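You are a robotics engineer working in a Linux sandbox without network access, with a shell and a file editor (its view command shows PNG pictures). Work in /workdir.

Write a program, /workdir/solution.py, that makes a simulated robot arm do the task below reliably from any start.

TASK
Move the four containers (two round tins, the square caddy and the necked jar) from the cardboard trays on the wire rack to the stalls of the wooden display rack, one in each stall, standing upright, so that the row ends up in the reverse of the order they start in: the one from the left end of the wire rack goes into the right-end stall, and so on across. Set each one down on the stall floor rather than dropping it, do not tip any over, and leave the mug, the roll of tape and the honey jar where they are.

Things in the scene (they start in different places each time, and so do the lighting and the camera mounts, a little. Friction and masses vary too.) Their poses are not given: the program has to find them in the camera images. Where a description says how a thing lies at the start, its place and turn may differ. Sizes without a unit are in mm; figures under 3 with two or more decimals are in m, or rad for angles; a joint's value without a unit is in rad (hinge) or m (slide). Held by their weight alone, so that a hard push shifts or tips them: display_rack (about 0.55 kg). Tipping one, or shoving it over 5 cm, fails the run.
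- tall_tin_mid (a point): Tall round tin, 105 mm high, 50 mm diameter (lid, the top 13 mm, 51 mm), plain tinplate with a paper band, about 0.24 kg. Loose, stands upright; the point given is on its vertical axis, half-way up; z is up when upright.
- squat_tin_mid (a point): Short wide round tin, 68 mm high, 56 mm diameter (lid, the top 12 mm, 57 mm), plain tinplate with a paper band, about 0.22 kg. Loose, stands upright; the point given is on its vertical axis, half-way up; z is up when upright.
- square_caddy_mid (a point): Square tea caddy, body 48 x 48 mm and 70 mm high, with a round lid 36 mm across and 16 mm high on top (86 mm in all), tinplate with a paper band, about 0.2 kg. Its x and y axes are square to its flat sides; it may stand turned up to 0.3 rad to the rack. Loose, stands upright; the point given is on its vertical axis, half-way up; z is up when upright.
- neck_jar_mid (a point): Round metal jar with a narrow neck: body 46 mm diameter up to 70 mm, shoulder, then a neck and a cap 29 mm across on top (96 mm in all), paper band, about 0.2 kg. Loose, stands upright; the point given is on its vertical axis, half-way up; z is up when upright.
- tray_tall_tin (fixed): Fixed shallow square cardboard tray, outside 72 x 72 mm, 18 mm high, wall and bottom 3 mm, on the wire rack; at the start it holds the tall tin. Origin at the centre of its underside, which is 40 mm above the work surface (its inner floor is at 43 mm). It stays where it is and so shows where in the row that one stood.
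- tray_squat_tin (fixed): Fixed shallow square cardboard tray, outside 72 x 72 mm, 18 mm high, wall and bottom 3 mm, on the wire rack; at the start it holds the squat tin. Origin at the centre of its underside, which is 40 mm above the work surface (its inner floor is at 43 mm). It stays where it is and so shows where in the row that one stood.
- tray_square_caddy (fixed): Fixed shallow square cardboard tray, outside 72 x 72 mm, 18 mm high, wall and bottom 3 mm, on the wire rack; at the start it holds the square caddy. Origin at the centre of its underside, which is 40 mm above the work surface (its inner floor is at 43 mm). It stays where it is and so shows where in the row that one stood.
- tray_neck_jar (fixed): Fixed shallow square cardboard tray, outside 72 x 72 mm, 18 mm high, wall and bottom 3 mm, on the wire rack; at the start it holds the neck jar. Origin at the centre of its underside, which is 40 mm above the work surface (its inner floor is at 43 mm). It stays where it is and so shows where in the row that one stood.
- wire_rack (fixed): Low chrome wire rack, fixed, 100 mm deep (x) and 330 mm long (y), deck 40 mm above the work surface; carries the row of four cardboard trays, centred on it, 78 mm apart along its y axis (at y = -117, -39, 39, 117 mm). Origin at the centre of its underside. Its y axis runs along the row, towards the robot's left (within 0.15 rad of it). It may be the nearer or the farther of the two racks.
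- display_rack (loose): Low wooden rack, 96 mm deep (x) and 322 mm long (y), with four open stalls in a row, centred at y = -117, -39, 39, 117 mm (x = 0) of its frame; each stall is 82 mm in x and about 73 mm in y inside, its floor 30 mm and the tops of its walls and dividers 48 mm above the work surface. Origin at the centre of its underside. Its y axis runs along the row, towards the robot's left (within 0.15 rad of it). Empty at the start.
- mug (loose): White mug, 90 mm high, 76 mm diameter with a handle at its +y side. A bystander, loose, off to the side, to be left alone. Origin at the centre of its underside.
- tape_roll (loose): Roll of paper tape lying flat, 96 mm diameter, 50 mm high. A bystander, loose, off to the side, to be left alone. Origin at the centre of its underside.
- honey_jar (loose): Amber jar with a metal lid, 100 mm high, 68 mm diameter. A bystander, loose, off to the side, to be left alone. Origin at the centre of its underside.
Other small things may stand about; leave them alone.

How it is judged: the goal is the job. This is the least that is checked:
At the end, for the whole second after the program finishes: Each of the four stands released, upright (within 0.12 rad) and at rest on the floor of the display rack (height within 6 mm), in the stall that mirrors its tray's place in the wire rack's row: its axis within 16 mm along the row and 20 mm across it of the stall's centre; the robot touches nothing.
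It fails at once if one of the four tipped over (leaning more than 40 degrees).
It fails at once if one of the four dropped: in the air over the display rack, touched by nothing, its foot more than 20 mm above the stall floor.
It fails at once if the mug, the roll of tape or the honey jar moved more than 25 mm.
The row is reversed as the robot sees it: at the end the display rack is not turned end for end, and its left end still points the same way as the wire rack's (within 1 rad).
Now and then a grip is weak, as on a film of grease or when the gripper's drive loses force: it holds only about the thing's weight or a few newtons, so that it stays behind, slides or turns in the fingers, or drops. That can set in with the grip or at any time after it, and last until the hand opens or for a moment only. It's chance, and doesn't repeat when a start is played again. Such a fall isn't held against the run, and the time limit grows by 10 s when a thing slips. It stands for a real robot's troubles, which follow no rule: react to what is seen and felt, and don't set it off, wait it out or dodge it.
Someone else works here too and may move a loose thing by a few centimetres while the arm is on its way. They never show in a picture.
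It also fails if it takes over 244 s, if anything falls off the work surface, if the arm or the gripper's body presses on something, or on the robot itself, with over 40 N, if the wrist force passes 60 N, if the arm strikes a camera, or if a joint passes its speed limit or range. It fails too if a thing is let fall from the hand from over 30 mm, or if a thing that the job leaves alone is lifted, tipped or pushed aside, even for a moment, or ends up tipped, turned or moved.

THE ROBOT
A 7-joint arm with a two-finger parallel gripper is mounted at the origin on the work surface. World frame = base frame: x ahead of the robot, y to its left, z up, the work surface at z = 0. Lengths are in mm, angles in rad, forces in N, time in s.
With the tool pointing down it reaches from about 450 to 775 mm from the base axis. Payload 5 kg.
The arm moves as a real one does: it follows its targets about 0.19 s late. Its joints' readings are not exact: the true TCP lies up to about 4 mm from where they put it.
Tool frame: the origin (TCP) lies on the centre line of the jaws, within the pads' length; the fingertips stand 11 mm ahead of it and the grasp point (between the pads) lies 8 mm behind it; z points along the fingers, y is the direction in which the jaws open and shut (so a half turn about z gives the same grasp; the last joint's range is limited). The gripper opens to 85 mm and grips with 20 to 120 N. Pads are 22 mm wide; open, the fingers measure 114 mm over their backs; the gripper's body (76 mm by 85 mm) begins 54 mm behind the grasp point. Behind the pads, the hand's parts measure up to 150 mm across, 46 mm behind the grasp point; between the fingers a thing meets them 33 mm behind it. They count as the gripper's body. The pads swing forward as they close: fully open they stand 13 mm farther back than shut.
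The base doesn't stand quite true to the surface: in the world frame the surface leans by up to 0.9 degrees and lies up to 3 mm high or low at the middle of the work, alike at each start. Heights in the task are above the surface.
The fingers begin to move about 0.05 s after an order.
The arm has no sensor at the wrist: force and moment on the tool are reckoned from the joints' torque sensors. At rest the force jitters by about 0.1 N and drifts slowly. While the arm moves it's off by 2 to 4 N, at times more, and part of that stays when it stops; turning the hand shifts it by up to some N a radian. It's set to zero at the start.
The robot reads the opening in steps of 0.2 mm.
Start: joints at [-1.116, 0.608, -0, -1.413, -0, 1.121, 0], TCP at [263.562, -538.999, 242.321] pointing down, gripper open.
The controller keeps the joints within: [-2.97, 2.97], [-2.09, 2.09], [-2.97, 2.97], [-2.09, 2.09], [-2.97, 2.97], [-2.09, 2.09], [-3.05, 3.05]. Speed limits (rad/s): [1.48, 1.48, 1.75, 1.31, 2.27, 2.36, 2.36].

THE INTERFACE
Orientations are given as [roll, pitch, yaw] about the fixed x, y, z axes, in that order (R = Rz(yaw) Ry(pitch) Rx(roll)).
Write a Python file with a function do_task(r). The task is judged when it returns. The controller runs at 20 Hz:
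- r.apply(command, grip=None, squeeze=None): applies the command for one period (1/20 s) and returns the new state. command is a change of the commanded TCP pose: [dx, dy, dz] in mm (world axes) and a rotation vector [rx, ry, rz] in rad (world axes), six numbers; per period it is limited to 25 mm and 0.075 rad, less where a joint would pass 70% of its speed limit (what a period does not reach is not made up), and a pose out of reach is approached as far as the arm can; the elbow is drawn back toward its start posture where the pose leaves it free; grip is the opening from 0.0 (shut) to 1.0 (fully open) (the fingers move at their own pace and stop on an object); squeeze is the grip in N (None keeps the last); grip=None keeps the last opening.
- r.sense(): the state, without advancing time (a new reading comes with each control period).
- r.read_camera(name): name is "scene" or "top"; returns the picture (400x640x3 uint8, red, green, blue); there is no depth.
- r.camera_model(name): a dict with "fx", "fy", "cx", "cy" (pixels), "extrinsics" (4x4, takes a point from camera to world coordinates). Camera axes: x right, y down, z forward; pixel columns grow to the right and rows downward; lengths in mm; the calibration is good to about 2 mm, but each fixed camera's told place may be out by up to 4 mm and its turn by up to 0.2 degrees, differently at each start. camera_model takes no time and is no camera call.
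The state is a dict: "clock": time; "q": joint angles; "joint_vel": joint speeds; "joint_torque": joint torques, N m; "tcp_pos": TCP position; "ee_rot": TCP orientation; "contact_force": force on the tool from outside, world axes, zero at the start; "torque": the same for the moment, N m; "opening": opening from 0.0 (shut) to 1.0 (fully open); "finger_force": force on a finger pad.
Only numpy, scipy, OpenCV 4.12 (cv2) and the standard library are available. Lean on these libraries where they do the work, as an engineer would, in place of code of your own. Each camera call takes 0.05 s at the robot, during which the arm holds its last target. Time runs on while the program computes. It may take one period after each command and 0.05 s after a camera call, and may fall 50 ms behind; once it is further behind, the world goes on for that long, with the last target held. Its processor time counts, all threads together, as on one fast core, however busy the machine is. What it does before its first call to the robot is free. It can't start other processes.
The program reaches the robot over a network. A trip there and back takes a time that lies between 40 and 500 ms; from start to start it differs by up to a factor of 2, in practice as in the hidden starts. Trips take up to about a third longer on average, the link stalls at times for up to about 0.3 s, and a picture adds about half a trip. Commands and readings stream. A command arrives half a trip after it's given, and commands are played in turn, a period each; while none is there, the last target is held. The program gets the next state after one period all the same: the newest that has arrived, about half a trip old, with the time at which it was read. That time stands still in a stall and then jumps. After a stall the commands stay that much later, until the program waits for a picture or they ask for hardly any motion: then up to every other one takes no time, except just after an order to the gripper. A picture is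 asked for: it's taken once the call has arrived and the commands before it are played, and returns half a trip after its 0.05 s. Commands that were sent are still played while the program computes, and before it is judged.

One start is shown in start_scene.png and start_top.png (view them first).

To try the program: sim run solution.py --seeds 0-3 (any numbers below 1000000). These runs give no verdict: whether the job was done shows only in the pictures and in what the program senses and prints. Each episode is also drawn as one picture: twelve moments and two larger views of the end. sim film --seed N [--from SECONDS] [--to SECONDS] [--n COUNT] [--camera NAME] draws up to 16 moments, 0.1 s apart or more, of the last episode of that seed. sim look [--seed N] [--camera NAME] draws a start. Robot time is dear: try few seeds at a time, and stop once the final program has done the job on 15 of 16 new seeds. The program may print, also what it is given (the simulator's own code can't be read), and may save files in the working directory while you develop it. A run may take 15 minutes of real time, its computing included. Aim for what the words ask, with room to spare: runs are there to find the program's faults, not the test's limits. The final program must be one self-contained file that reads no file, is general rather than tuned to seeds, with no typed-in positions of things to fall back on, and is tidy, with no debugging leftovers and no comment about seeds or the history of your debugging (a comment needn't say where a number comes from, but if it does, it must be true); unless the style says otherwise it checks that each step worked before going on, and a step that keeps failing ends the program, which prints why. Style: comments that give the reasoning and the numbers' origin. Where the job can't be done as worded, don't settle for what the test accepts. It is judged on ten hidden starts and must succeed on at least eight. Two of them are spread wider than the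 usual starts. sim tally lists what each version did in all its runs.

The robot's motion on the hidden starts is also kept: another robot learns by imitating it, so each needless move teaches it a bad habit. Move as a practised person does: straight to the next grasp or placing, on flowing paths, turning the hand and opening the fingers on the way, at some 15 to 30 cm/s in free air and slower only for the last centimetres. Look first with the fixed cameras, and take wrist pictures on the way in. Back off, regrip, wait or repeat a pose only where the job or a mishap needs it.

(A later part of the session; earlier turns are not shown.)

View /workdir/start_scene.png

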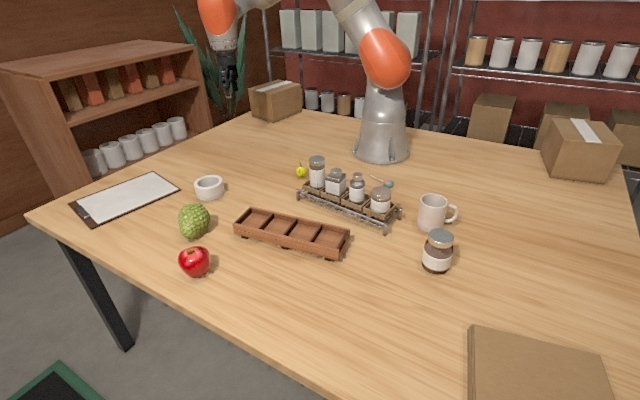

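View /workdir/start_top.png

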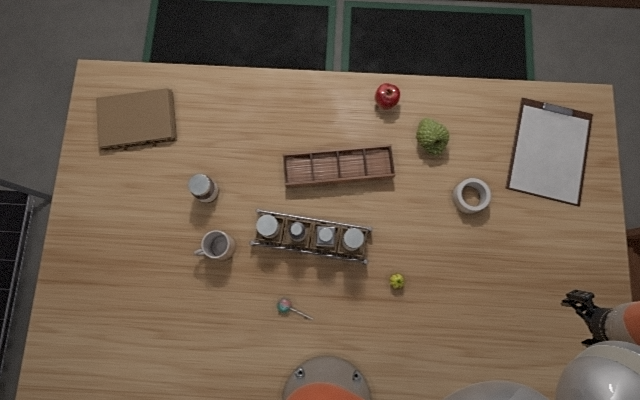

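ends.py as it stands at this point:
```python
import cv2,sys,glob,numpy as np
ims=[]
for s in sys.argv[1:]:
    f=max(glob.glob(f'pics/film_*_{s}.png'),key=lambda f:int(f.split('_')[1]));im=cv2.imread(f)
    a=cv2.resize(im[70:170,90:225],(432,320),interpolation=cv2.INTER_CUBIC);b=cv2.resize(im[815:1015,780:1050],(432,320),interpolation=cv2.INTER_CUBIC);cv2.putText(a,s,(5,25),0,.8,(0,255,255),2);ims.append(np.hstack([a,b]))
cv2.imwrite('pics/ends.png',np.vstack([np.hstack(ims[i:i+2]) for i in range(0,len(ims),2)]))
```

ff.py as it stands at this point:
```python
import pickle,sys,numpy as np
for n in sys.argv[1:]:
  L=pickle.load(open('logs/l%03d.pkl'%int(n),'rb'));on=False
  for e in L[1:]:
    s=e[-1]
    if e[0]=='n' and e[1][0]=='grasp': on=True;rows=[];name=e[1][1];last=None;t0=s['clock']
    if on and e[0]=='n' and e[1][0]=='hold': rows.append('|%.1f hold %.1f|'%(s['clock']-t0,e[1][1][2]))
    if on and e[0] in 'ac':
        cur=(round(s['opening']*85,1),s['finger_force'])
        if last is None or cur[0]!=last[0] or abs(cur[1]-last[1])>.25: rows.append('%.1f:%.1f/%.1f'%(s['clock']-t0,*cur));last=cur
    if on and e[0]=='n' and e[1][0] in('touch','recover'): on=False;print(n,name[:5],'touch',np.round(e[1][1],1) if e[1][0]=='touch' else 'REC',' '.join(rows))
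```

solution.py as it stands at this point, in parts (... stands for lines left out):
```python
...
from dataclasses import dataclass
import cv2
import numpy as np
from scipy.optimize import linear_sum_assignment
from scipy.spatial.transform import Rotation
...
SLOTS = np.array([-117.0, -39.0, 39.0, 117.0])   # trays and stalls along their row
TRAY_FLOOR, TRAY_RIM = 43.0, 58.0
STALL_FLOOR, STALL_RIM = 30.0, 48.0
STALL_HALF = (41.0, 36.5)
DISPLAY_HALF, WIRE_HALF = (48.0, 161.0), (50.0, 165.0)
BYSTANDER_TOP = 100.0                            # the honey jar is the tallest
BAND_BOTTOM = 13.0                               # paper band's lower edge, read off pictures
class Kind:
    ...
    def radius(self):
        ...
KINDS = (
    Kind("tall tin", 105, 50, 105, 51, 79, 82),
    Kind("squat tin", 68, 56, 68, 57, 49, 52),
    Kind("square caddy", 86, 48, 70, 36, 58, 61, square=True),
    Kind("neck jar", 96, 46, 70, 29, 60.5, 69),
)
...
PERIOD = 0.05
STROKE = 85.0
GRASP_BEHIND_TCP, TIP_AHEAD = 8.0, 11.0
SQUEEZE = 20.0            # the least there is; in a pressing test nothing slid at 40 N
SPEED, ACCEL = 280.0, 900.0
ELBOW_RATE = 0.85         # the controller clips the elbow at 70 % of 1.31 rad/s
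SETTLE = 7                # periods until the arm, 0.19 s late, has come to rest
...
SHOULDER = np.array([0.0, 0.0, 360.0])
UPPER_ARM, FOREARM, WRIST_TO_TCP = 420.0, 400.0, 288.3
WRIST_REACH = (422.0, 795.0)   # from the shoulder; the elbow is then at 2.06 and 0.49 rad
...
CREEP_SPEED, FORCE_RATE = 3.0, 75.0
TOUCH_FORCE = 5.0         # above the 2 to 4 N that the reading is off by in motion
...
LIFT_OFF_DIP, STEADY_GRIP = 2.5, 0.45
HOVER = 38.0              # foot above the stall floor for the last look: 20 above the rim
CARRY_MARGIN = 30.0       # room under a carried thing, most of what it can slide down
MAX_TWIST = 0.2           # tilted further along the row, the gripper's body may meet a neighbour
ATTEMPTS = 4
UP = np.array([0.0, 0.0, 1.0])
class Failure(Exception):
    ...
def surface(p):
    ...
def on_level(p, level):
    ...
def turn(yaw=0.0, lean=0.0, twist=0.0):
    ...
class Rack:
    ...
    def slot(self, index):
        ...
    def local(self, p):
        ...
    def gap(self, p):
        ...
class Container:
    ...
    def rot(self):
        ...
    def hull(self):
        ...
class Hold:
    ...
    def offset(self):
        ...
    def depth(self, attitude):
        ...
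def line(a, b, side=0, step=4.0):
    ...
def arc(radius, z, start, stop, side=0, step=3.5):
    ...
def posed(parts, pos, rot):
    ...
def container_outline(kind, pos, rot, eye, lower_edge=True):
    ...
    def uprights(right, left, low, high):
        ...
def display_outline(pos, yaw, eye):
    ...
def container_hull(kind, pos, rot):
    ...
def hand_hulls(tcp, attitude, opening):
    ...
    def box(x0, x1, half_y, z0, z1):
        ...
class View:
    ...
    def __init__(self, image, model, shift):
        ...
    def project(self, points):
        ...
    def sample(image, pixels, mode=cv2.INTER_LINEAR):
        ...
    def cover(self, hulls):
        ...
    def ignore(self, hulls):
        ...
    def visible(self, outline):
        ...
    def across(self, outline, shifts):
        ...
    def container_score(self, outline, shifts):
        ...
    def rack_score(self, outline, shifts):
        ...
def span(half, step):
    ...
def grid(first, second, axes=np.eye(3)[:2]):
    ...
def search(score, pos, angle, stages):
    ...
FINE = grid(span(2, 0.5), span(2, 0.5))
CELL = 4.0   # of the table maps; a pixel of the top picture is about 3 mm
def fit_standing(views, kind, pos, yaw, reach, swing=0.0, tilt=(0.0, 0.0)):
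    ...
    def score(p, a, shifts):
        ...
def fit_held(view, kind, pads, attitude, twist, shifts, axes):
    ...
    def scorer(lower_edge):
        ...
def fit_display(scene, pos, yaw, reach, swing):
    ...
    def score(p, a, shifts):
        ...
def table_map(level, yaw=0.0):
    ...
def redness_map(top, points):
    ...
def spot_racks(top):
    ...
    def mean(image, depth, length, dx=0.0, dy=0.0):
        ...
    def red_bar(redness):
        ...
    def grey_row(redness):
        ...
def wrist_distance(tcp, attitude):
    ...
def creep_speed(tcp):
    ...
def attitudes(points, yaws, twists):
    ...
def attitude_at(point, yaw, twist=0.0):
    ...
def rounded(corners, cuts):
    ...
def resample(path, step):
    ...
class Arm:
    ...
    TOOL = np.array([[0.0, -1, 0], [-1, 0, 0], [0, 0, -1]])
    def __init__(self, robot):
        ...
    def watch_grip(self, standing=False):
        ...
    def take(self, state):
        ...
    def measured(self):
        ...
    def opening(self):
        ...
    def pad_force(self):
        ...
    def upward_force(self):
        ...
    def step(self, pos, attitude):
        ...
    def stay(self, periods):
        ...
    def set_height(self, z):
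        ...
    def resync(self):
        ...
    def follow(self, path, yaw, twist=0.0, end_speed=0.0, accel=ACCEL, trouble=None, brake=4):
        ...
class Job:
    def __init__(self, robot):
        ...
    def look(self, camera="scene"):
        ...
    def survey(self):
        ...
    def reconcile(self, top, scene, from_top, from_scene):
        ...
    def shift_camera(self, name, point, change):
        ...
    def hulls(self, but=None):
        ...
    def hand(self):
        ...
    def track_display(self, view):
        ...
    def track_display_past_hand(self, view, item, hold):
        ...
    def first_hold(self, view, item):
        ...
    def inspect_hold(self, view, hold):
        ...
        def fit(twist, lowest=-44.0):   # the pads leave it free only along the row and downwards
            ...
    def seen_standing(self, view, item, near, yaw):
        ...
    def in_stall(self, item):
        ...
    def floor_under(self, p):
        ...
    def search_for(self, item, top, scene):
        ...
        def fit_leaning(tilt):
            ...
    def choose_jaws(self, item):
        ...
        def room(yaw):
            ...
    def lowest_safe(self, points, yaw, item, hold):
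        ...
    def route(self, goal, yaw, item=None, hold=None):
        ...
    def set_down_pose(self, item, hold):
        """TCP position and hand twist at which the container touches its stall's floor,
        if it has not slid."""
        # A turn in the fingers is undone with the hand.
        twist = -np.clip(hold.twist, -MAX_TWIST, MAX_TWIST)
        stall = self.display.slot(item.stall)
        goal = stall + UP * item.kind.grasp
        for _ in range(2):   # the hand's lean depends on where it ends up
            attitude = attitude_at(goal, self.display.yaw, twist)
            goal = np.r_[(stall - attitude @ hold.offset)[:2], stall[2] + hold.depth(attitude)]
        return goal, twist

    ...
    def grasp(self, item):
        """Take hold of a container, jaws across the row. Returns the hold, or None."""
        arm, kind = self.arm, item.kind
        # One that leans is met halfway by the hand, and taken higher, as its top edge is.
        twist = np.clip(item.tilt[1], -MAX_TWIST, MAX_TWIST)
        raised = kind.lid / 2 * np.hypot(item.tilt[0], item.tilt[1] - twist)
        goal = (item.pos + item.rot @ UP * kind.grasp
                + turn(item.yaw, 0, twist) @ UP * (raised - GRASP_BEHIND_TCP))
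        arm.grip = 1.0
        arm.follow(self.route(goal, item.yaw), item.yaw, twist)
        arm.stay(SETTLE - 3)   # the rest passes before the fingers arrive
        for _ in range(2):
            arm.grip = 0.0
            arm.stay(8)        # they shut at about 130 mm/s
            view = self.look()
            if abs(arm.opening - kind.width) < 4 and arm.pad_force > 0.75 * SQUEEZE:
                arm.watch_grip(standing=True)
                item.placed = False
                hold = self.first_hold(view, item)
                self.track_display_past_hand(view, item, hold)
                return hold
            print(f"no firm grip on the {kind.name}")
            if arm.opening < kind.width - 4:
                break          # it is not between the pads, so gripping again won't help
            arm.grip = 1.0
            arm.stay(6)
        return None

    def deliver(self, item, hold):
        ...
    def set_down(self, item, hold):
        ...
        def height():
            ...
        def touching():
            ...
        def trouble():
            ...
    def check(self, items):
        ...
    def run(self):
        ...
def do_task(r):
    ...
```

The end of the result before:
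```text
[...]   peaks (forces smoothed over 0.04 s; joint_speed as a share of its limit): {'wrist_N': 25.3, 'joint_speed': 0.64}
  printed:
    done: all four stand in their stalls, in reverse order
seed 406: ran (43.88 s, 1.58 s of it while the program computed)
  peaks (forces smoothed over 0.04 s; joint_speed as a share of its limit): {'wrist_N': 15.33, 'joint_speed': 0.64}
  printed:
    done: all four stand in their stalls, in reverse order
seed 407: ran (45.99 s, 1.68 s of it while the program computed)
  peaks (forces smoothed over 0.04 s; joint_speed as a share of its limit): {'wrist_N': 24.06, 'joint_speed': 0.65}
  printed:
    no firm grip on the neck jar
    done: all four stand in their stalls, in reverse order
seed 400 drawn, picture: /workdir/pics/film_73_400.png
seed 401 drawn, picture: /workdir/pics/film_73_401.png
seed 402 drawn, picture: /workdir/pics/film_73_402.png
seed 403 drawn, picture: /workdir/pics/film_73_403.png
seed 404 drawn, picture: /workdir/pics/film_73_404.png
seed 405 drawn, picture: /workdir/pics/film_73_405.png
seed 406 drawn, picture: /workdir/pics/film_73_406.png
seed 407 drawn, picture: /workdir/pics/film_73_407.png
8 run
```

```bash
cd /workdir && python3 ends.py 400 401 402 403 404 405 406 407 && cp pics/film_73_401.png /tmp/f401.png; sim film --seed 401 --from 0 --to 43 --n 16 --camera scene
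```

View /workdir/pics/ends.png

View /workdir/pics/film_73_401.png

```text
picture: /workdir/pics/part_1_401.png
```

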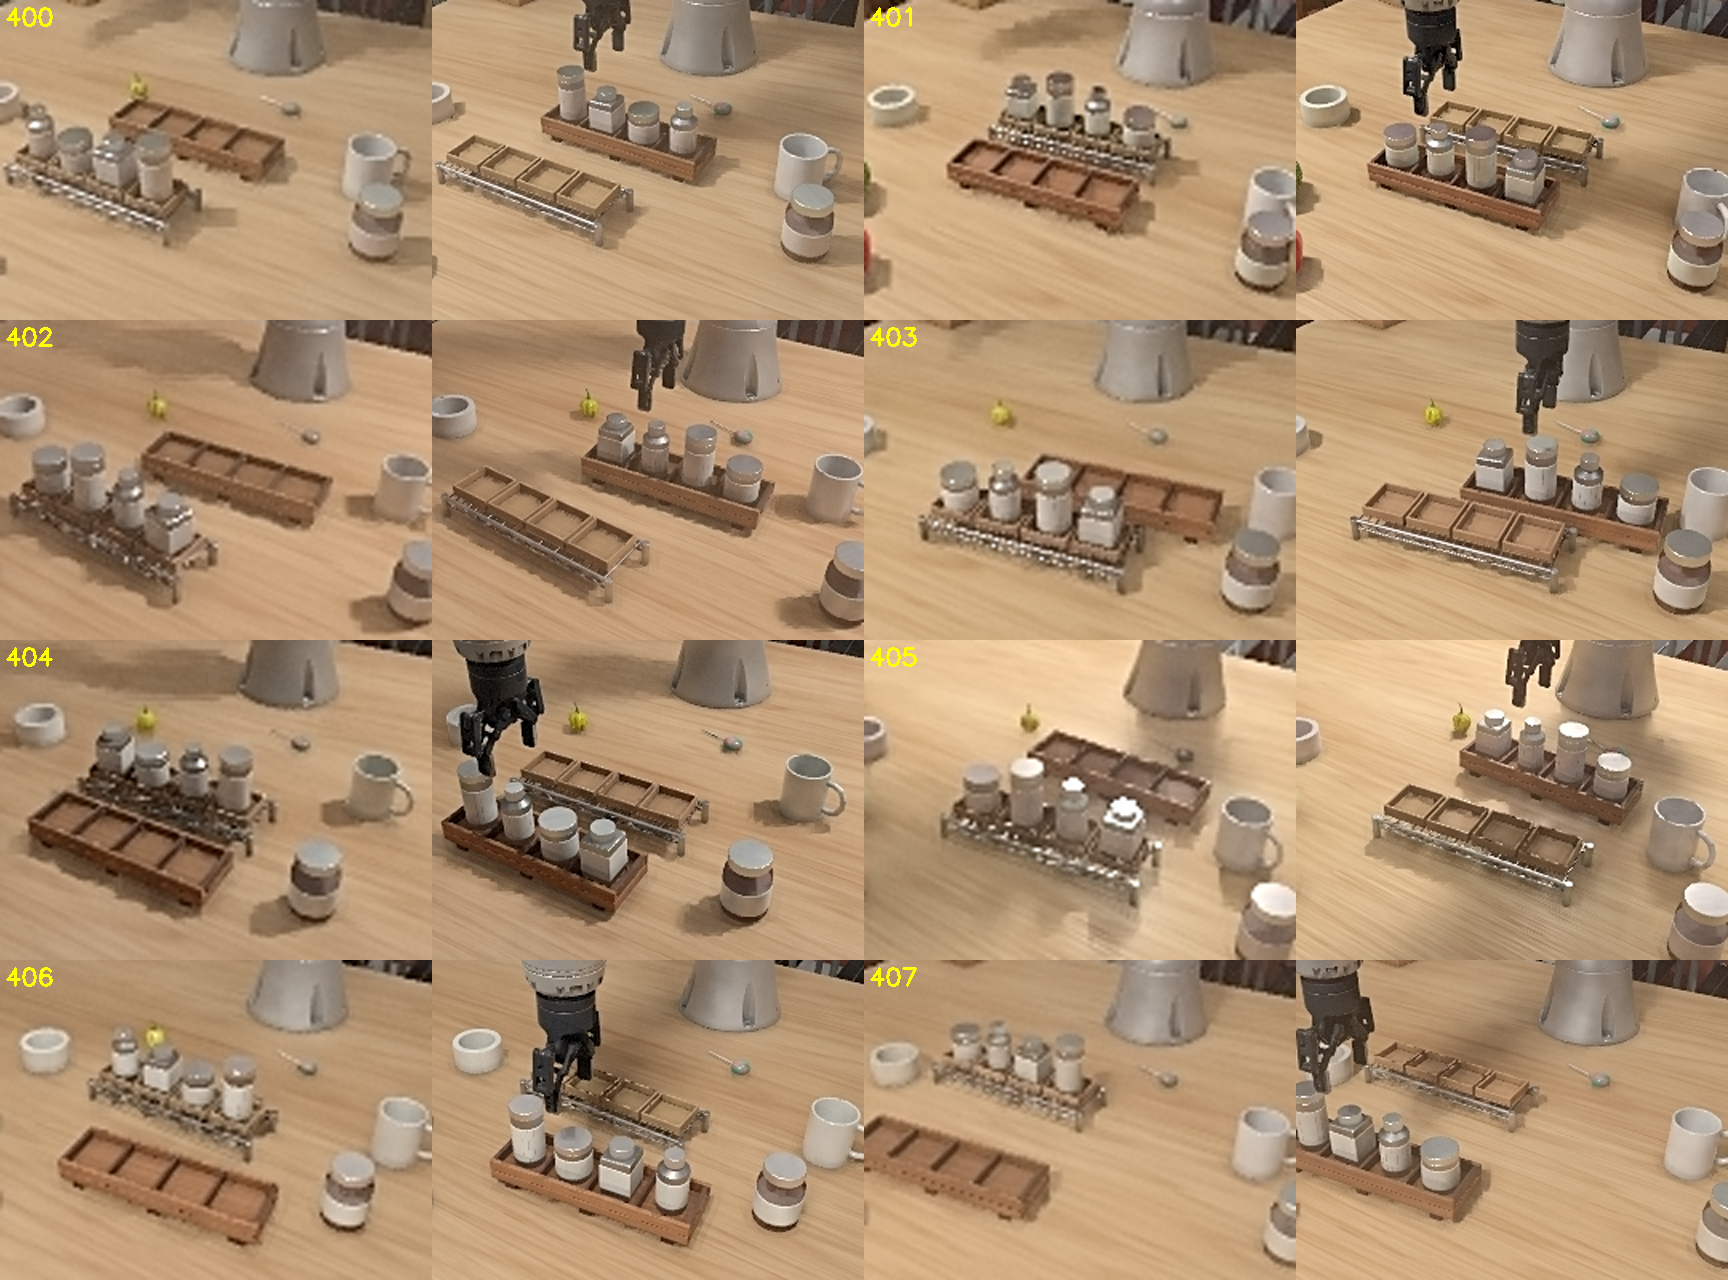

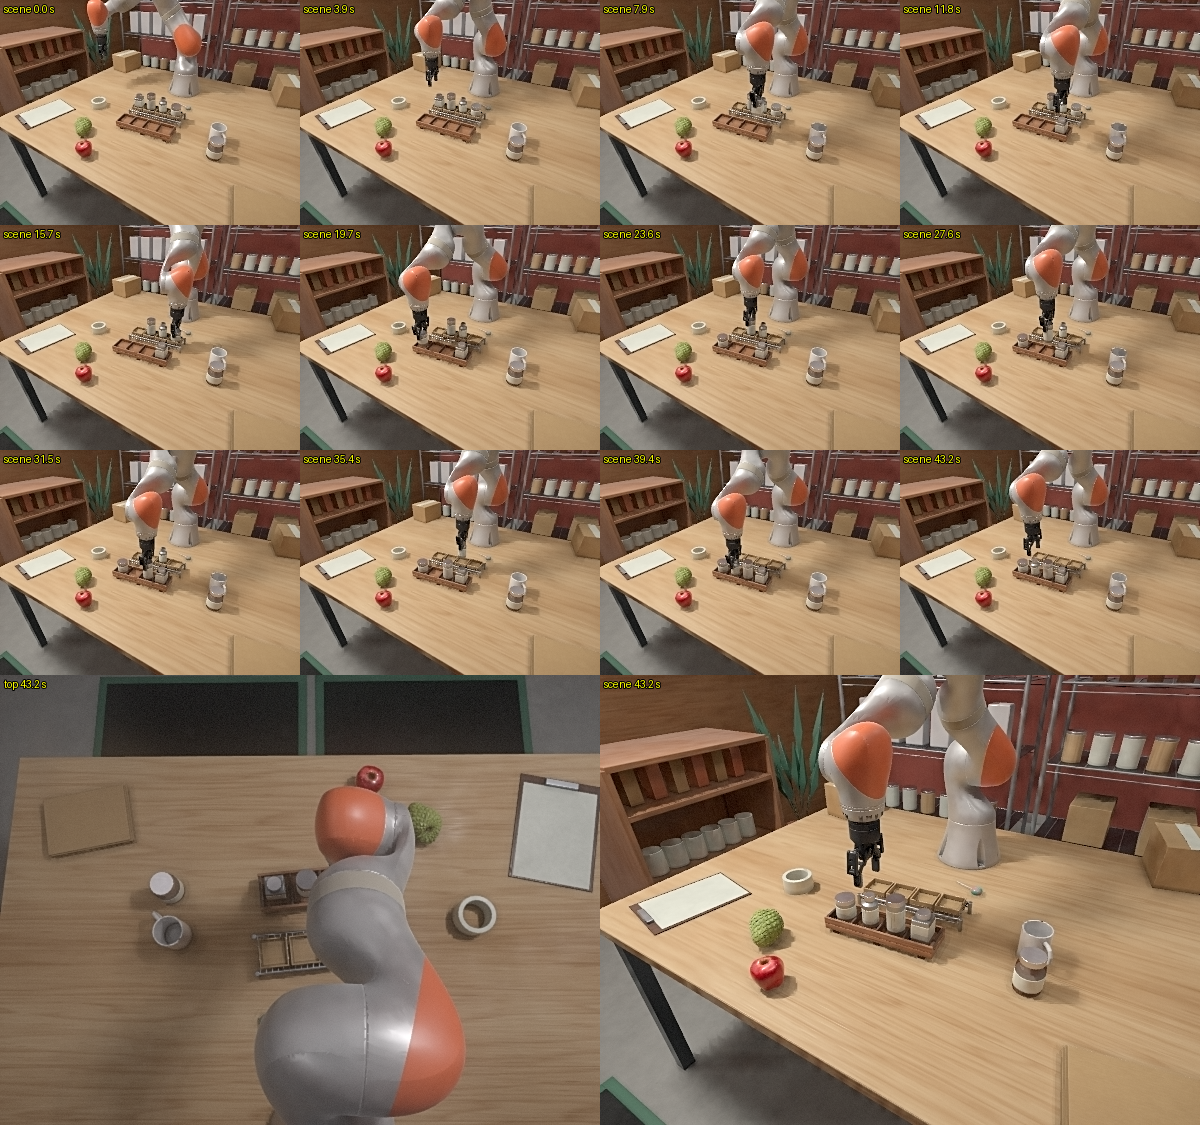

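```bash
cd /workdir && sim run dev.py --seeds 401 && cat > peaks.py <<'E'
import pickle,sys,numpy as np
L=pickle.load(open('logs/l%03d.pkl'%int(sys.argv[1]),'rb'))
for e in L[1:]:
    s=e[-1]
    if e[0] in 'ac' and np.linalg.norm(s['contact_force'])>float(sys.argv[2]): print('%.2f'%s['clock'],e[0],np.round(s['tcp_pos'],1),np.round(s['contact_force'],1),round(s['opening']*85,1),round(s['finger_force'],1))
E
python3 peaks.py 43 10
```

```text
seed 401: ran (41.29 s, 1.61 s of it while the program computed)
  peaks (forces smoothed over 0.04 s; joint_speed as a share of its limit): {'wrist_N': 21.18, 'joint_speed': 0.61}; upsets: ['display_rack was moved 19 mm at 4.6 s']
  printed:
    1.6 display [579.9  10.   -1.8] 0.1 0.664
    5.3 grasp square caddy 47.451 20.619 [-0.9  0.8 10. ]
    5.3 inhand [-1.5 -1.5  7.8] 0.114
    5.4 track [ 3. -3.  0.] -0.018 -0.006 [ 11.2 -15.8   0.1] 0.674 1.0
    the display rack has been moved
    8.8 hold [-0.   0.5  1. ] 0.0 0.14 False
    8.9 track [0. 0. 0.] 0.0 0.613 [0. 0. 0.] 0.613 0.894
    11.6 touch 0.161 3.953 0.15 False
    14.6 grasp squat tin 55.881 18.343 [-3.4 -0.5 20. ]
    14.6 inhand [2.5 0.  7.7] 0.254
    14.8 track [0.8 0.  0. ] 0.0 0.563 [0.8 0.  0. ] 0.563 0.836
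    18.1 hold [ 0.  -1.5  0.5] 0.0 0.197 False
    18.2 track [ 0.  -0.8  0. ] 0.0 0.451 [ 0.  -0.8  0. ] 0.451 0.73
    20.8 touch 0.039 6.404 0.252 False
    23.9 grasp tall tin 50.1 19.287 [-2.5 -1.  11.3]
    23.9 inhand [1.5 0.  7.9] 0.249
    24.0 track [0.8 0.  0. ] 0.006 0.424 [0.8 0.  0. ] 0.424 0.682
    26.4 hold [-0.  -0.5  1. ] 0.0 0.242 False
    26.6 track [0.8 0.  0. ] 0.0 0.37 [0.8 0.  0. ] 0.37 0.608
    29.2 touch 0.145 8.576 0.194 False
    32.3 grasp neck jar 44.801 21.594 [-0.5 -0.3 13.5]
    32.3 inhand [ 2.  -2.   7.8] 0.217
    32.4 track [0.8 0.  0. ] 0.0 0.346 [0.8 0.  0. ] 0.346 0.595
    34.8 hold [-0.   1.   2.5] 0.0 0.189 False
    35.0 track [0.8 0.  0. ] 0.006 0.277 [0.8 0.  0. ] 0.277 0.514
    37.8 touch -0.05 11.08 0.336 False
    39.8 track [ 0.8 -0.8  0. ] 0.0 0.262 [ 0.8 -0.8  0. ] 0.262 0.508
    39.8 seen square caddy [2.5 3.5 0. ] 0.319
    39.8 seen squat tin [-1.  -0.5  0. ] 0.333
    39.8 seen tall tin [-3.  -1.5  0. ] 0.324
    39.8 seen neck jar [0. 0. 0.] 0.315
    done: all four stand in their stalls, in reverse order
    log 43
seed 401 drawn, picture: /workdir/pics/film_74_401.png
1 run
5.28 c [ 444.6 -117.2   95.8] [-0.9  0.8 10. ] 47.5 20.6
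5.48 a [ 444.7 -117.2   95.8] [-0.9  0.8  9.9] 47.5 20.6
5.57 a [ 444.6 -117.2   95.8] [-0.9  0.9 10. ] 47.5 20.6
5.62 a [ 444.7 -117.2   95.8] [-0.9  0.9 10. ] 47.5 20.6
5.67 a [ 444.7 -117.3   95.8] [-1.   0.9 10. ] 47.5 20.6
5.71 a [ 444.7 -117.2   95.8] [-0.9  0.9 10. ] 47.5 20.6
5.71 a [ 444.7 -117.2   95.8] [-0.9  0.9 10. ] 47.5 20.6
5.71 a [ 444.7 -117.2   95.8] [-0.9  0.9 10. ] 47.5 20.6
5.87 a [ 444.7 -117.2   95.8] [-0.9  0.9 10. ] 47.5 20.6
5.92 a [ 444.7 -117.3   95.8] [-1.   1.  10.1] 47.5 20.6
11.71 a [579.8 111.4  80.7] [-1.6 -1.3 13.3] 47.5 22.8
11.78 a [579.8 111.4  80.7] [-2.  -1.4 16.6] 47.5 23.2
11.81 a [579.8 111.4  80.6] [-2.4 -1.4 17.8] 47.5 23.4
11.86 a [579.9 111.4  80.6] [-2.5 -1.6 19.1] 47.5 23.6
11.93 a [579.9 111.4  80.6] [-2.6 -1.5 20. ] 47.5 23.7
11.97 a [579.9 111.4  80.6] [-2.8 -1.5 20.4] 47.5 23.7
12.02 a [579.9 111.4  80.6] [-2.8 -1.5 20.6] 47.5 23.7
12.07 a [579.9 111.4  80.6] [-2.9 -1.4 20.7] 47.5 23.8
12.12 a [579.9 111.4  80.6] [-2.9 -1.6 20.8] 47.5 23.8
12.17 a [579.9 111.4  80.6] [-3.  -1.5 21. ] 47.5 23.8
14.60 c [420.3 116.7  85.3] [-3.4 -0.5 20. ] 55.9 18.3
14.80 a [420.3 116.7  85.3] [-3.4 -0.6 20. ] 55.9 18.3
14.85 a [420.3 116.7  85.3] [-3.4 -0.6 20. ] 55.9 18.3
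14.89 a [420.3 116.7  85.3] [-3.3 -0.6 20.1] 55.9 18.3
14.94 a [420.3 116.7  85.3] [-3.4 -0.7 20.1] 55.9 18.3
15.00 a [420.3 116.7  85.3] [-3.4 -0.6 20.1] 55.9 18.3
15.05 a [420.3 116.7  85.3] [-3.4 -0.6 20.1] 55.9 18.3
15.10 a [420.3 116.7  85.3] [-3.3 -0.5 20.2] 55.9 18.3
15.15 a [420.3 116.7  85.3] [-3.3 -0.6 20.1] 55.9 18.3
15.20 a [420.3 116.7  85.3] [-3.3 -0.5 20.2] 55.9 18.3
15.24 a [420.3 116.7  85.3] [-3.2 -0.5 19.7] 55.9 18.4
15.26 a [420.3 116.7  85.3] [-3.1 -0.6 18.1] 55.9 18.3
20.90 a [ 602.1 -122.    73.3] [-1.6 -0.1 10.6] 55.6 22.1
20.95 a [ 602.1 -122.    73.3] [-1.8 -0.2 11.7] 55.6 22.2
20.98 a [ 602.2 -122.    73.2] [-1.9 -0.3 12.4] 55.6 22.2
21.03 a [ 602.2 -122.    73.3] [-2.  -0.3 12.9] 55.6 22.2
21.13 a [ 602.2 -122.    73.3] [-2.2 -0.3 13.4] 55.6 22.2
21.16 a [ 602.2 -122.    73.2] [-2.3 -0.3 13.3] 55.6 22.2
21.21 a [ 602.2 -122.    73.3] [-2.4 -0.3 13.5] 55.6 22.2
21.27 a [ 602.2 -122.    73.3] [-2.5 -0.3 13.6] 55.6 22.2
21.32 a [ 602.2 -122.    73.2] [-2.4 -0.4 13.6] 55.6 22.2
23.92 c [434.8 -37.7 116.2] [-2.5 -1.  11.3] 50.1 19.3
24.07 a [434.8 -37.7 116.2] [-2.5 -1.  11.4] 50.1 19.3
24.14 a [434.7 -37.7 116.2] [-2.5 -1.1 11.3] 50.1 19.3
24.19 a [434.7 -37.7 116.2] [-2.4 -1.  11.3] 50.1 19.3
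24.23 a [434.8 -37.7 116.2] [-2.5 -1.  11.3] 50.1 19.3
24.28 a [434.8 -37.7 116.2] [-2.5 -1.  11.3] 50.1 19.3
24.29 a [434.7 -37.7 116.2] [-2.5 -1.1 11.4] 50.1 19.3
24.32 a [434.8 -37.7 116.2] [-2.5 -1.  11.3] 50.1 19.3
24.38 a [434.8 -37.7 116.2] [-2.5 -1.  11.3] 50.1 19.3
24.48 a [434.8 -37.7 116.2] [-2.6 -1.  11.4] 50.1 19.3
24.55 a [434.8 -37.7 116.2] [-2.5 -1.1 11.3] 50.1 19.3
29.38 a [586.3  32.9 102.1] [-1.6 -0.6 12.2] 50.1 21.7
29.43 a [586.3  32.9 102.1] [-2.  -0.7 13.6] 50.1 21.7
29.49 a [586.3  32.9 102.1] [-2.  -0.8 14.6] 50.1 21.7
29.53 a [586.3  32.9 102.1] [-2.2 -0.8 15.1] 50.1 21.7
29.58 a [586.3  32.9 102.1] [-2.3 -1.  15.4] 50.1 21.7
29.62 a [586.3  32.9 102.1] [-2.4 -1.  15.7] 50.1 21.7
29.68 a [586.3  32.9 102. ] [-2.4 -1.  15.9] 50.1 21.8
29.73 a [586.3  32.9 102. ] [-2.6 -1.  16.1] 50.1 21.8
29.76 a [586.3  32.9 102. ] [-2.5 -1.  16. ] 50.1 21.8
29.81 a [586.3  32.9 102.1] [-2.6 -1.1 15.7] 50.1 21.8
32.27 c [424.6  36.4 102.7] [-0.5 -0.3 13.5] 44.8 21.6
32.47 a [424.6  36.4 102.8] [-0.6 -0.2 13.7] 44.8 21.6
32.52 a [424.5  36.4 102.7] [-0.6 -0.3 13.6] 44.8 21.6
32.57 a [424.5  36.4 102.7] [-0.5 -0.3 13.7] 44.8 21.6
32.62 a [424.6  36.4 102.8] [-0.6 -0.2 13.7] 44.8 21.6
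32.67 a [424.6  36.4 102.7] [-0.5 -0.4 13.7] 44.8 21.6
32.71 a [424.5  36.4 102.7] [-0.5 -0.3 13.7] 44.8 21.6
32.76 a [424.6  36.4 102.8] [-0.5 -0.3 13.7] 44.8 21.6
32.81 a [424.5  36.4 102.7] [-0.5 -0.3 13.7] 44.8 21.6
32.86 a [424.6  36.4 102.8] [-0.5 -0.2 13.7] 44.8 21.6
32.92 a [424.6  36.4 102.8] [-0.4 -0.2 12.7] 44.8 21.6
37.83 a [593.6 -44.2  89.7] [-1.2 -0.2 11. ] 44.8 22.1
37.88 a [593.7 -44.2  89.6] [-1.4 -0.2 12.8] 44.8 22.3
37.92 a [593.7 -44.2  89.6] [-1.7 -0.4 13.9] 44.8 22.4
37.96 a [593.7 -44.2  89.6] [-1.7 -0.3 14.5] 44.8 22.5
38.01 a [593.7 -44.2  89.6] [-1.8 -0.3 15.1] 44.8 22.6
38.07 a [593.7 -44.2  89.6] [-2.  -0.4 15.4] 44.8 22.6
38.14 a [593.7 -44.3  89.6] [-2.  -0.4 15.6] 44.8 22.6
38.19 a [593.7 -44.2  89.6] [-2.  -0.4 15.8] 44.8 22.6
38.23 a [593.7 -44.2  89.6] [-2.  -0.5 15.8] 44.8 22.6
38.28 a [593.7 -44.2  89.6] [-2.1 -0.5 15.6] 44.8 22.6
```

```bash
cd /workdir && cat > regr.py <<'E'
import pickle,sys,numpy as np,os
for n in range(10,44):
  L=pickle.load(open('logs/l%03d.pkl'%n,'rb'))
  for i,e in enumerate(L):
    if e[0]=='n' and e[1][0]=='grasp':
        f=e[-1]['contact_force'];weak=e[-1]['finger_force']<15
        if weak or np.linalg.norm(f)>22:
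            print(n,e[1][1],'r',round(np.hypot(*e[-1]['tcp_pos'][:2])),'weak' if weak else '',np.round(f,1))
            if weak: print('   ',' '.join('%.1f/%.0f/%.0f'%(x[-1]['opening']*85,x[-1]['finger_force'],x[-1]['contact_force'][2]) for x in L[i:i+45] if x[0] in 'ac'))
E
python3 regr.py; python3 ff.py 35 36 37 38 39 40
```

View /workdir/pics/part_1_401.png

```text
35 squar touch 0.1 0.2:47.5/21.1 0.8:47.5/20.3 0.8:47.5/21.0 |3.7 hold 0.0| 5.9:47.5/21.4 5.9:47.5/22.1
35 neck  touch 0.0 0.2:44.6/23.0 0.8:44.6/22.4 0.9:44.6/21.7 |3.2 hold 0.5| 5.4:44.6/22.4
35 tall  touch 0.1 0.2:50.1/19.7 0.8:50.1/21.0 0.8:50.1/21.4 |2.8 hold 1.5| 4.9:50.1/21.7
35 squat touch 0.2 0.2:55.9/18.2 0.7:55.9/19.7 0.8:55.6/21.7 |2.6 hold 1.5| 4.8:55.6/22.0
36 tall  touch 0.4 0.2:50.1/19.4 0.7:50.1/19.8 0.7:50.1/21.3 |3.6 hold 4.0| |5.4 hold 3.0|
36 squat touch 3.1 0.2:55.6/21.5 0.8:55.6/21.8 |3.0 hold 0.0| 4.5:55.6/22.8
36 neck  touch 0.2 0.2:45.0/19.7 0.7:45.0/20.9 |3.2 hold 1.0| 5.2:45.0/21.2 5.3:45.0/21.6
36 squar touch -0.0 0.2:47.5/21.2 0.7:47.5/20.3 0.8:47.5/21.0 |2.9 hold -5.0| 6.6:47.5/21.5
37 squat touch 0.3 0.2:55.9/19.3 0.7:55.6/21.8 |3.1 hold 2.5|
37 squar touch -0.2 0.2:47.5/21.9 0.7:47.5/21.4 0.8:47.5/21.0 |3.7 hold 0.5| 5.9:47.5/21.6
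37 neck  touch 0.1 0.2:45.0/19.9 0.8:44.8/20.9 |2.5 hold 2.0| 4.7:44.8/21.1
37 tall  touch -0.1 0.2:50.1/19.8 0.7:50.1/21.1 2.0:50.1/21.3 |3.1 hold 2.0| 5.4:50.1/21.1
38 squat touch 0.3 0.2:55.9/19.5 0.7:55.6/21.8 |3.1 hold 1.5|
38 neck  touch 2.8 0.2:44.8/20.0 0.3:44.8/19.4 0.6:44.8/16.9 0.7:44.8/16.2 0.7:44.8/15.2 0.7:44.6/25.0 |3.3 hold -0.5| 6.2:44.6/25.6
38 squar touch 0.1 0.1:47.5/21.4 0.5:47.5/21.1 |2.3 hold 2.5| 4.4:47.5/21.5
38 tall  touch 0.1 0.2:50.1/19.9 0.6:50.1/20.8 0.7:49.9/21.3 |2.8 hold 4.0|
39 squat touch 0.2 0.2:55.9/18.9 0.6:55.9/19.2 0.6:55.6/21.7 |3.3 hold -1.0| 5.7:55.6/21.9
39 tall  touch 0.1 0.2:50.1/19.8 0.6:50.1/20.3 0.6:49.9/21.3 |3.3 hold 1.5|
39 squar touch 0.1 0.2:47.7/21.0 0.6:47.7/20.7 |2.6 hold 0.0| 4.6:47.7/20.9 4.7:47.7/21.4
39 neck  touch 0.1 0.2:44.8/21.7 0.6:44.8/21.0 0.7:44.8/20.7 0.7:44.6/20.8 |2.5 hold 2.0| 4.6:44.8/21.2
40 squat touch 0.3 0.2:55.9/18.7 0.8:55.9/19.3 0.8:55.6/21.8 |3.4 hold 2.5| 5.6:55.6/22.2
40 neck  touch 0.1 0.2:45.0/19.6 0.7:45.0/19.2 0.8:44.8/21.0 |3.6 hold 0.5| 5.9:44.8/21.3
40 squar touch 0.1 0.2:47.5/20.8 0.8:47.5/20.4 0.9:47.5/21.0 |2.8 hold 0.5| 5.0:47.5/21.6
40 tall  touch 0.1 0.2:50.1/19.3 0.7:50.1/21.3 0.8:49.9/21.3 |3.0 hold 1.5|
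```

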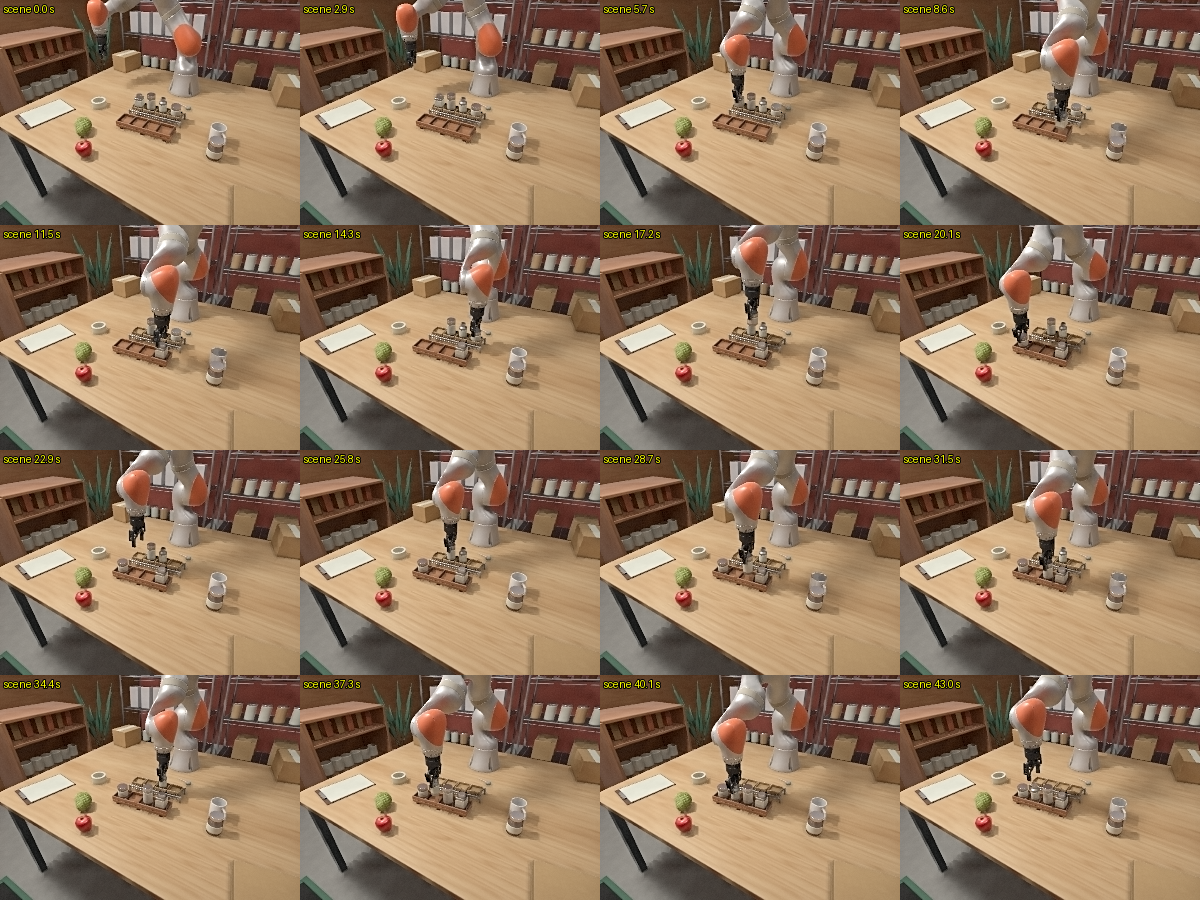

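```bash
cd /workdir && python3 - <<'E'
s=open('dev.py').read()
s=s.replace("        for _ in range(2):\n            arm.grip = 0.0","        for tr in range(2):\n            arm.grip = 0.0")
s=s.replace("if abs(arm.opening - kind.width) < 4 and","if tr and abs(arm.opening - kind.width) < 4 and")
open('inj.py','w').write(s)
E
sim run inj.py --seeds 401 | grep -v track; python3 - <<'E'
import pickle,numpy as np
L=pickle.load(open('/workdir/logs/l044.pkl','rb'))
for i,e in enumerate(L):
    if e[0]=='n' and e[1][0]=='grasp':
        print(e[1][1],' '.join('%.2f:%.0f/%.0f/%.0f'%(x[-1]['clock'],x[-1]['opening']*85,x[-1]['finger_force'],x[-1]['contact_force'][2]) for x in L[i-3:i+18] if x[0] in 'ac'))
E
```

```text
seed 401: ran (47.35 s, 1.56 s of it while the program computed)
  peaks (forces smoothed over 0.04 s; joint_speed as a share of its limit): {'wrist_N': 21.68, 'joint_speed': 0.6}; upsets: ['display_rack was moved 19 mm at 4.6 s']
  printed:
    1.6 display [579.9  10.   -1.8] 0.1 0.664
    5.3 grasp square caddy 47.451 21.462 [0.2 0.4 2.7]
    no firm grip on the square caddy
    6.8 grasp square caddy 47.451 20.732 [0.1 0.6 4.6]
    6.8 inhand [3.5 0.  7.9] 0.12
    the display rack has been moved
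    10.2 hold [-0.   1.   0.5] 0.0 0.14 False
    13.0 touch 0.14 5.494 0.3 False
    16.0 grasp squat tin 55.881 18.31 [-3.4 -1.9 19.8]
    no firm grip on the squat tin
    17.5 grasp squat tin 55.881 19.433 [-0.2 -0.7  8.7]
    17.5 inhand [1.  0.  7.9] 0.245
    20.9 hold [-0.  -0.5  1.5] 0.0 0.183 False
    23.7 touch -0.073 7.27 0.054 False
    26.8 grasp tall tin 50.1 19.987 [ 0.8 -1.2  0.7]
    no firm grip on the tall tin
    28.3 grasp tall tin 50.1 19.805 [ 0.2 -1.2  4.5]
    28.3 inhand [ 2.  -1.   7.9] 0.246
    30.9 hold [0.  0.5 1.5] 0.0 0.244 False
    33.7 touch 0.129 5.489 0.188 False
    36.8 grasp neck jar 44.801 21.315 [ 1.3 -0.4  3.4]
    no firm grip on the neck jar
    38.3 grasp neck jar 44.801 21.299 [ 1.1 -0.6  7. ]
    38.3 inhand [ 2.  -2.   7.9] 0.21
    40.9 hold [-0.   1.5  4. ] 0.0 0.209 False
    43.7 touch -0.102 7.358 0.471 False
    45.8 seen square caddy [1.  2.5 0. ] 0.317
    45.8 seen squat tin [-1. -1.  0.] 0.337
    45.8 seen tall tin [-3.  -0.5  0. ] 0.323
    45.8 seen neck jar [-3.  -1.5  0. ] 0.296
    done: all four stand in their stalls, in reverse order
    log 44
seed 401 drawn, picture: /workdir/pics/film_75_401.png
1 run
square caddy 4.41:85/0/-1 4.46:85/0/-2 5.27:47/21/3 5.32:47/21/3 5.35:47/21/3 5.40:47/21/3 5.47:47/18/2 5.53:47/18/2 5.56:47/18/2 5.61:47/18/2 5.66:47/18/2 5.71:47/18/2 5.71:47/18/2 5.71:47/18/2 5.86:58/0/0 5.91:65/0/1 5.96:72/0/0 6.82:47/21/5
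square caddy 5.91:65/0/1 5.96:72/0/0 6.82:47/21/5 6.92:47/21/5 7.03:47/21/5 7.08:47/21/5 7.12:47/21/5 7.17:47/21/5 7.22:47/21/5 7.25:47/21/4 7.30:47/21/4 7.38:47/21/5 7.42:47/21/5 7.48:47/21/-2 7.53:47/21/-3 7.53:47/21/-3 7.57:47/21/-4 7.62:47/21/-4
squat tin 15.18:85/0/-1 15.22:85/0/-2 16.02:56/18/20 16.07:56/18/20 16.12:56/18/20 16.17:56/18/20 16.22:56/18/20 16.27:56/18/20 16.32:56/18/20 16.38:56/18/20 16.42:56/18/20 16.47:56/18/20 16.51:56/18/20 16.56:58/0/-0 16.62:66/0/0 16.67:73/0/0 16.69:77/0/0 17.50:56/19/9
squat tin 16.67:73/0/0 16.69:77/0/0 17.50:56/19/9 17.65:56/19/9 17.70:56/19/9 17.75:56/19/9 17.80:56/19/9 17.82:56/19/9 17.88:56/19/9 17.95:56/19/9 18.00:56/19/9 18.07:56/19/9 18.12:56/20/7 18.17:56/22/-2 18.19:56/22/-3 18.23:56/22/-3 18.27:56/22/-3 18.36:56/22/-4
tall tin 25.95:85/0/-1 26.00:85/0/-1 26.77:50/20/1 26.79:50/20/1 26.84:50/20/1 26.93:50/20/1 26.98:50/20/1 27.03:50/20/1 27.09:50/20/1 27.14:50/20/1 27.18:50/20/1 27.23:50/20/1 27.25:50/20/1 27.29:50/20/1 27.39:63/0/-1 27.43:69/0/-1 27.48:75/0/-1 28.32:50/20/5
tall tin 27.43:69/0/-1 27.48:75/0/-1 28.32:50/20/5 28.49:50/20/5 28.54:50/20/5 28.58:50/20/5 28.63:50/20/5 28.70:50/20/5 28.75:50/20/5 28.81:50/20/5 28.86:50/20/5 28.90:50/20/4 28.95:50/20/4 28.98:50/20/2 29.02:50/21/-4 29.06:50/21/-4 29.10:50/21/-5 29.15:50/21/-5
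neck jar 35.91:85/0/-1 35.98:85/0/-1 36.76:45/21/3 36.79:45/21/3 36.84:45/21/4 36.90:45/21/3 36.95:45/21/4 36.98:45/21/3 37.02:45/21/3 37.06:45/21/3 37.10:45/21/3 37.15:45/21/3 37.18:45/21/3 37.23:45/21/3 37.31:51/0/0 37.37:59/0/0 37.42:66/0/0 38.26:45/21/7
neck jar 37.37:59/0/0 37.42:66/0/0 38.26:45/21/7 38.44:45/21/7 38.51:45/21/7 38.56:45/21/7 38.58:45/21/7 38.62:45/21/7 38.67:45/21/7 38.74:45/21/7 38.77:45/21/7 38.78:45/21/7 38.83:45/21/7 38.92:45/21/3 39.00:45/21/-4 39.05:45/21/-4 39.10:45/21/-4 39.15:45/21/-4
```

```bash
cd /workdir && python3 - <<'E'
import pickle,numpy as np
for n in range(0,45):
  try: L=pickle.load(open('logs/l%03d.pkl'%n,'rb'))
  except Exception as x: print(n,x);continue
  print(n,[(round(e[-1]['opening']*85),round(e[-1]['finger_force'])) for e in L if isinstance(e,tuple) and e[0]=='n' and e[1][0]=='grasp'])
E
diff <(grep -v '^ *DEBUG(' work.py) solution.py
```

```text
0 []
1 []
2 []
3 []
4 []
5 []
6 []
7 []
8 []
9 [(47, 22), (56, 19), (50, 19), (45, 20)]
10 [(50, 20), (47, 22), (45, 21), (56, 20)]
11 [(56, 20), (47, 22), (50, 20), (45, 21)]
12 [(50, 20), (45, 20), (48, 20), (56, 19)]
13 [(56, 19), (47, 22), (45, 21), (50, 20)]
14 [(47, 22), (50, 20), (45, 19), (56, 19)]
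15 [(50, 20), (48, 20), (56, 19), (45, 19)]
16 [(45, 20), (50, 20), (47, 21), (56, 19)]
17 [(50, 20), (45, 22), (56, 18), (48, 21)]
18 [(50, 20), (56, 20), (47, 21), (45, 20)]
19 [(45, 21), (47, 21), (56, 19), (50, 20)]
20 [(45, 16), (56, 19), (50, 20), (47, 21)]
21 [(50, 21), (50, 20), (47, 31), (48, 20), (56, 19)]
22 [(50, 20), (50, 20), (45, 20), (45, 20), (56, 20), (47, 22)]
23 [(50, 20), (50, 20), (48, 20)]
24 [(56, 19), (56, 20), (47, 22), (47, 25), (45, 21), (50, 20)]
25 [(50, 20), (47, 21)]
26 [(45, 21), (50, 20), (56, 20), (47, 22)]
27 [(50, 20), (47, 22), (56, 19), (45, 21)]
28 [(47, 21), (45, 20), (50, 20), (56, 19)]
29 [(56, 19), (45, 21), (50, 19), (47, 21)]
30 [(56, 19), (47, 22), (50, 19), (45, 19)]
31 [(47, 22), (50, 20), (45, 20), (56, 19)]
32 [(45, 21), (56, 19), (50, 19), (47, 21)]
33 [(50, 20), (45, 20), (47, 21), (56, 19)]
34 [(48, 20), (50, 19), (56, 19), (45, 20)]
35 [(47, 21), (45, 23), (50, 20), (56, 18)]
36 [(50, 19), (56, 21), (45, 20), (47, 21)]
37 [(56, 19), (47, 22), (45, 20), (50, 20)]
38 [(56, 20), (45, 20), (47, 21), (50, 20)]
39 [(56, 19), (50, 20), (48, 21), (45, 22)]
40 [(56, 19), (45, 20), (47, 21), (50, 20), (50, 19)]
41 [(47, 22), (50, 20), (45, 22), (56, 19)]
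42 [(45, 21), (48, 20), (56, 20), (50, 20)]
43 [(47, 21), (56, 18), (50, 19), (45, 22)]
44 [(47, 21), (47, 21), (56, 18), (56, 19), (50, 20), (50, 20), (45, 21), (45, 21)]
747,748c747,748
<         pads, score = fit_held(view, kind, centred, attitude, twist,
<                                (span(12, 2), span(12, 2)), np.array([row, jaws]))
---
>         pads, _ = fit_held(view, kind, centred, attitude, twist,
>                            (span(12, 2), span(12, 2)), np.array([row, jaws]))
```

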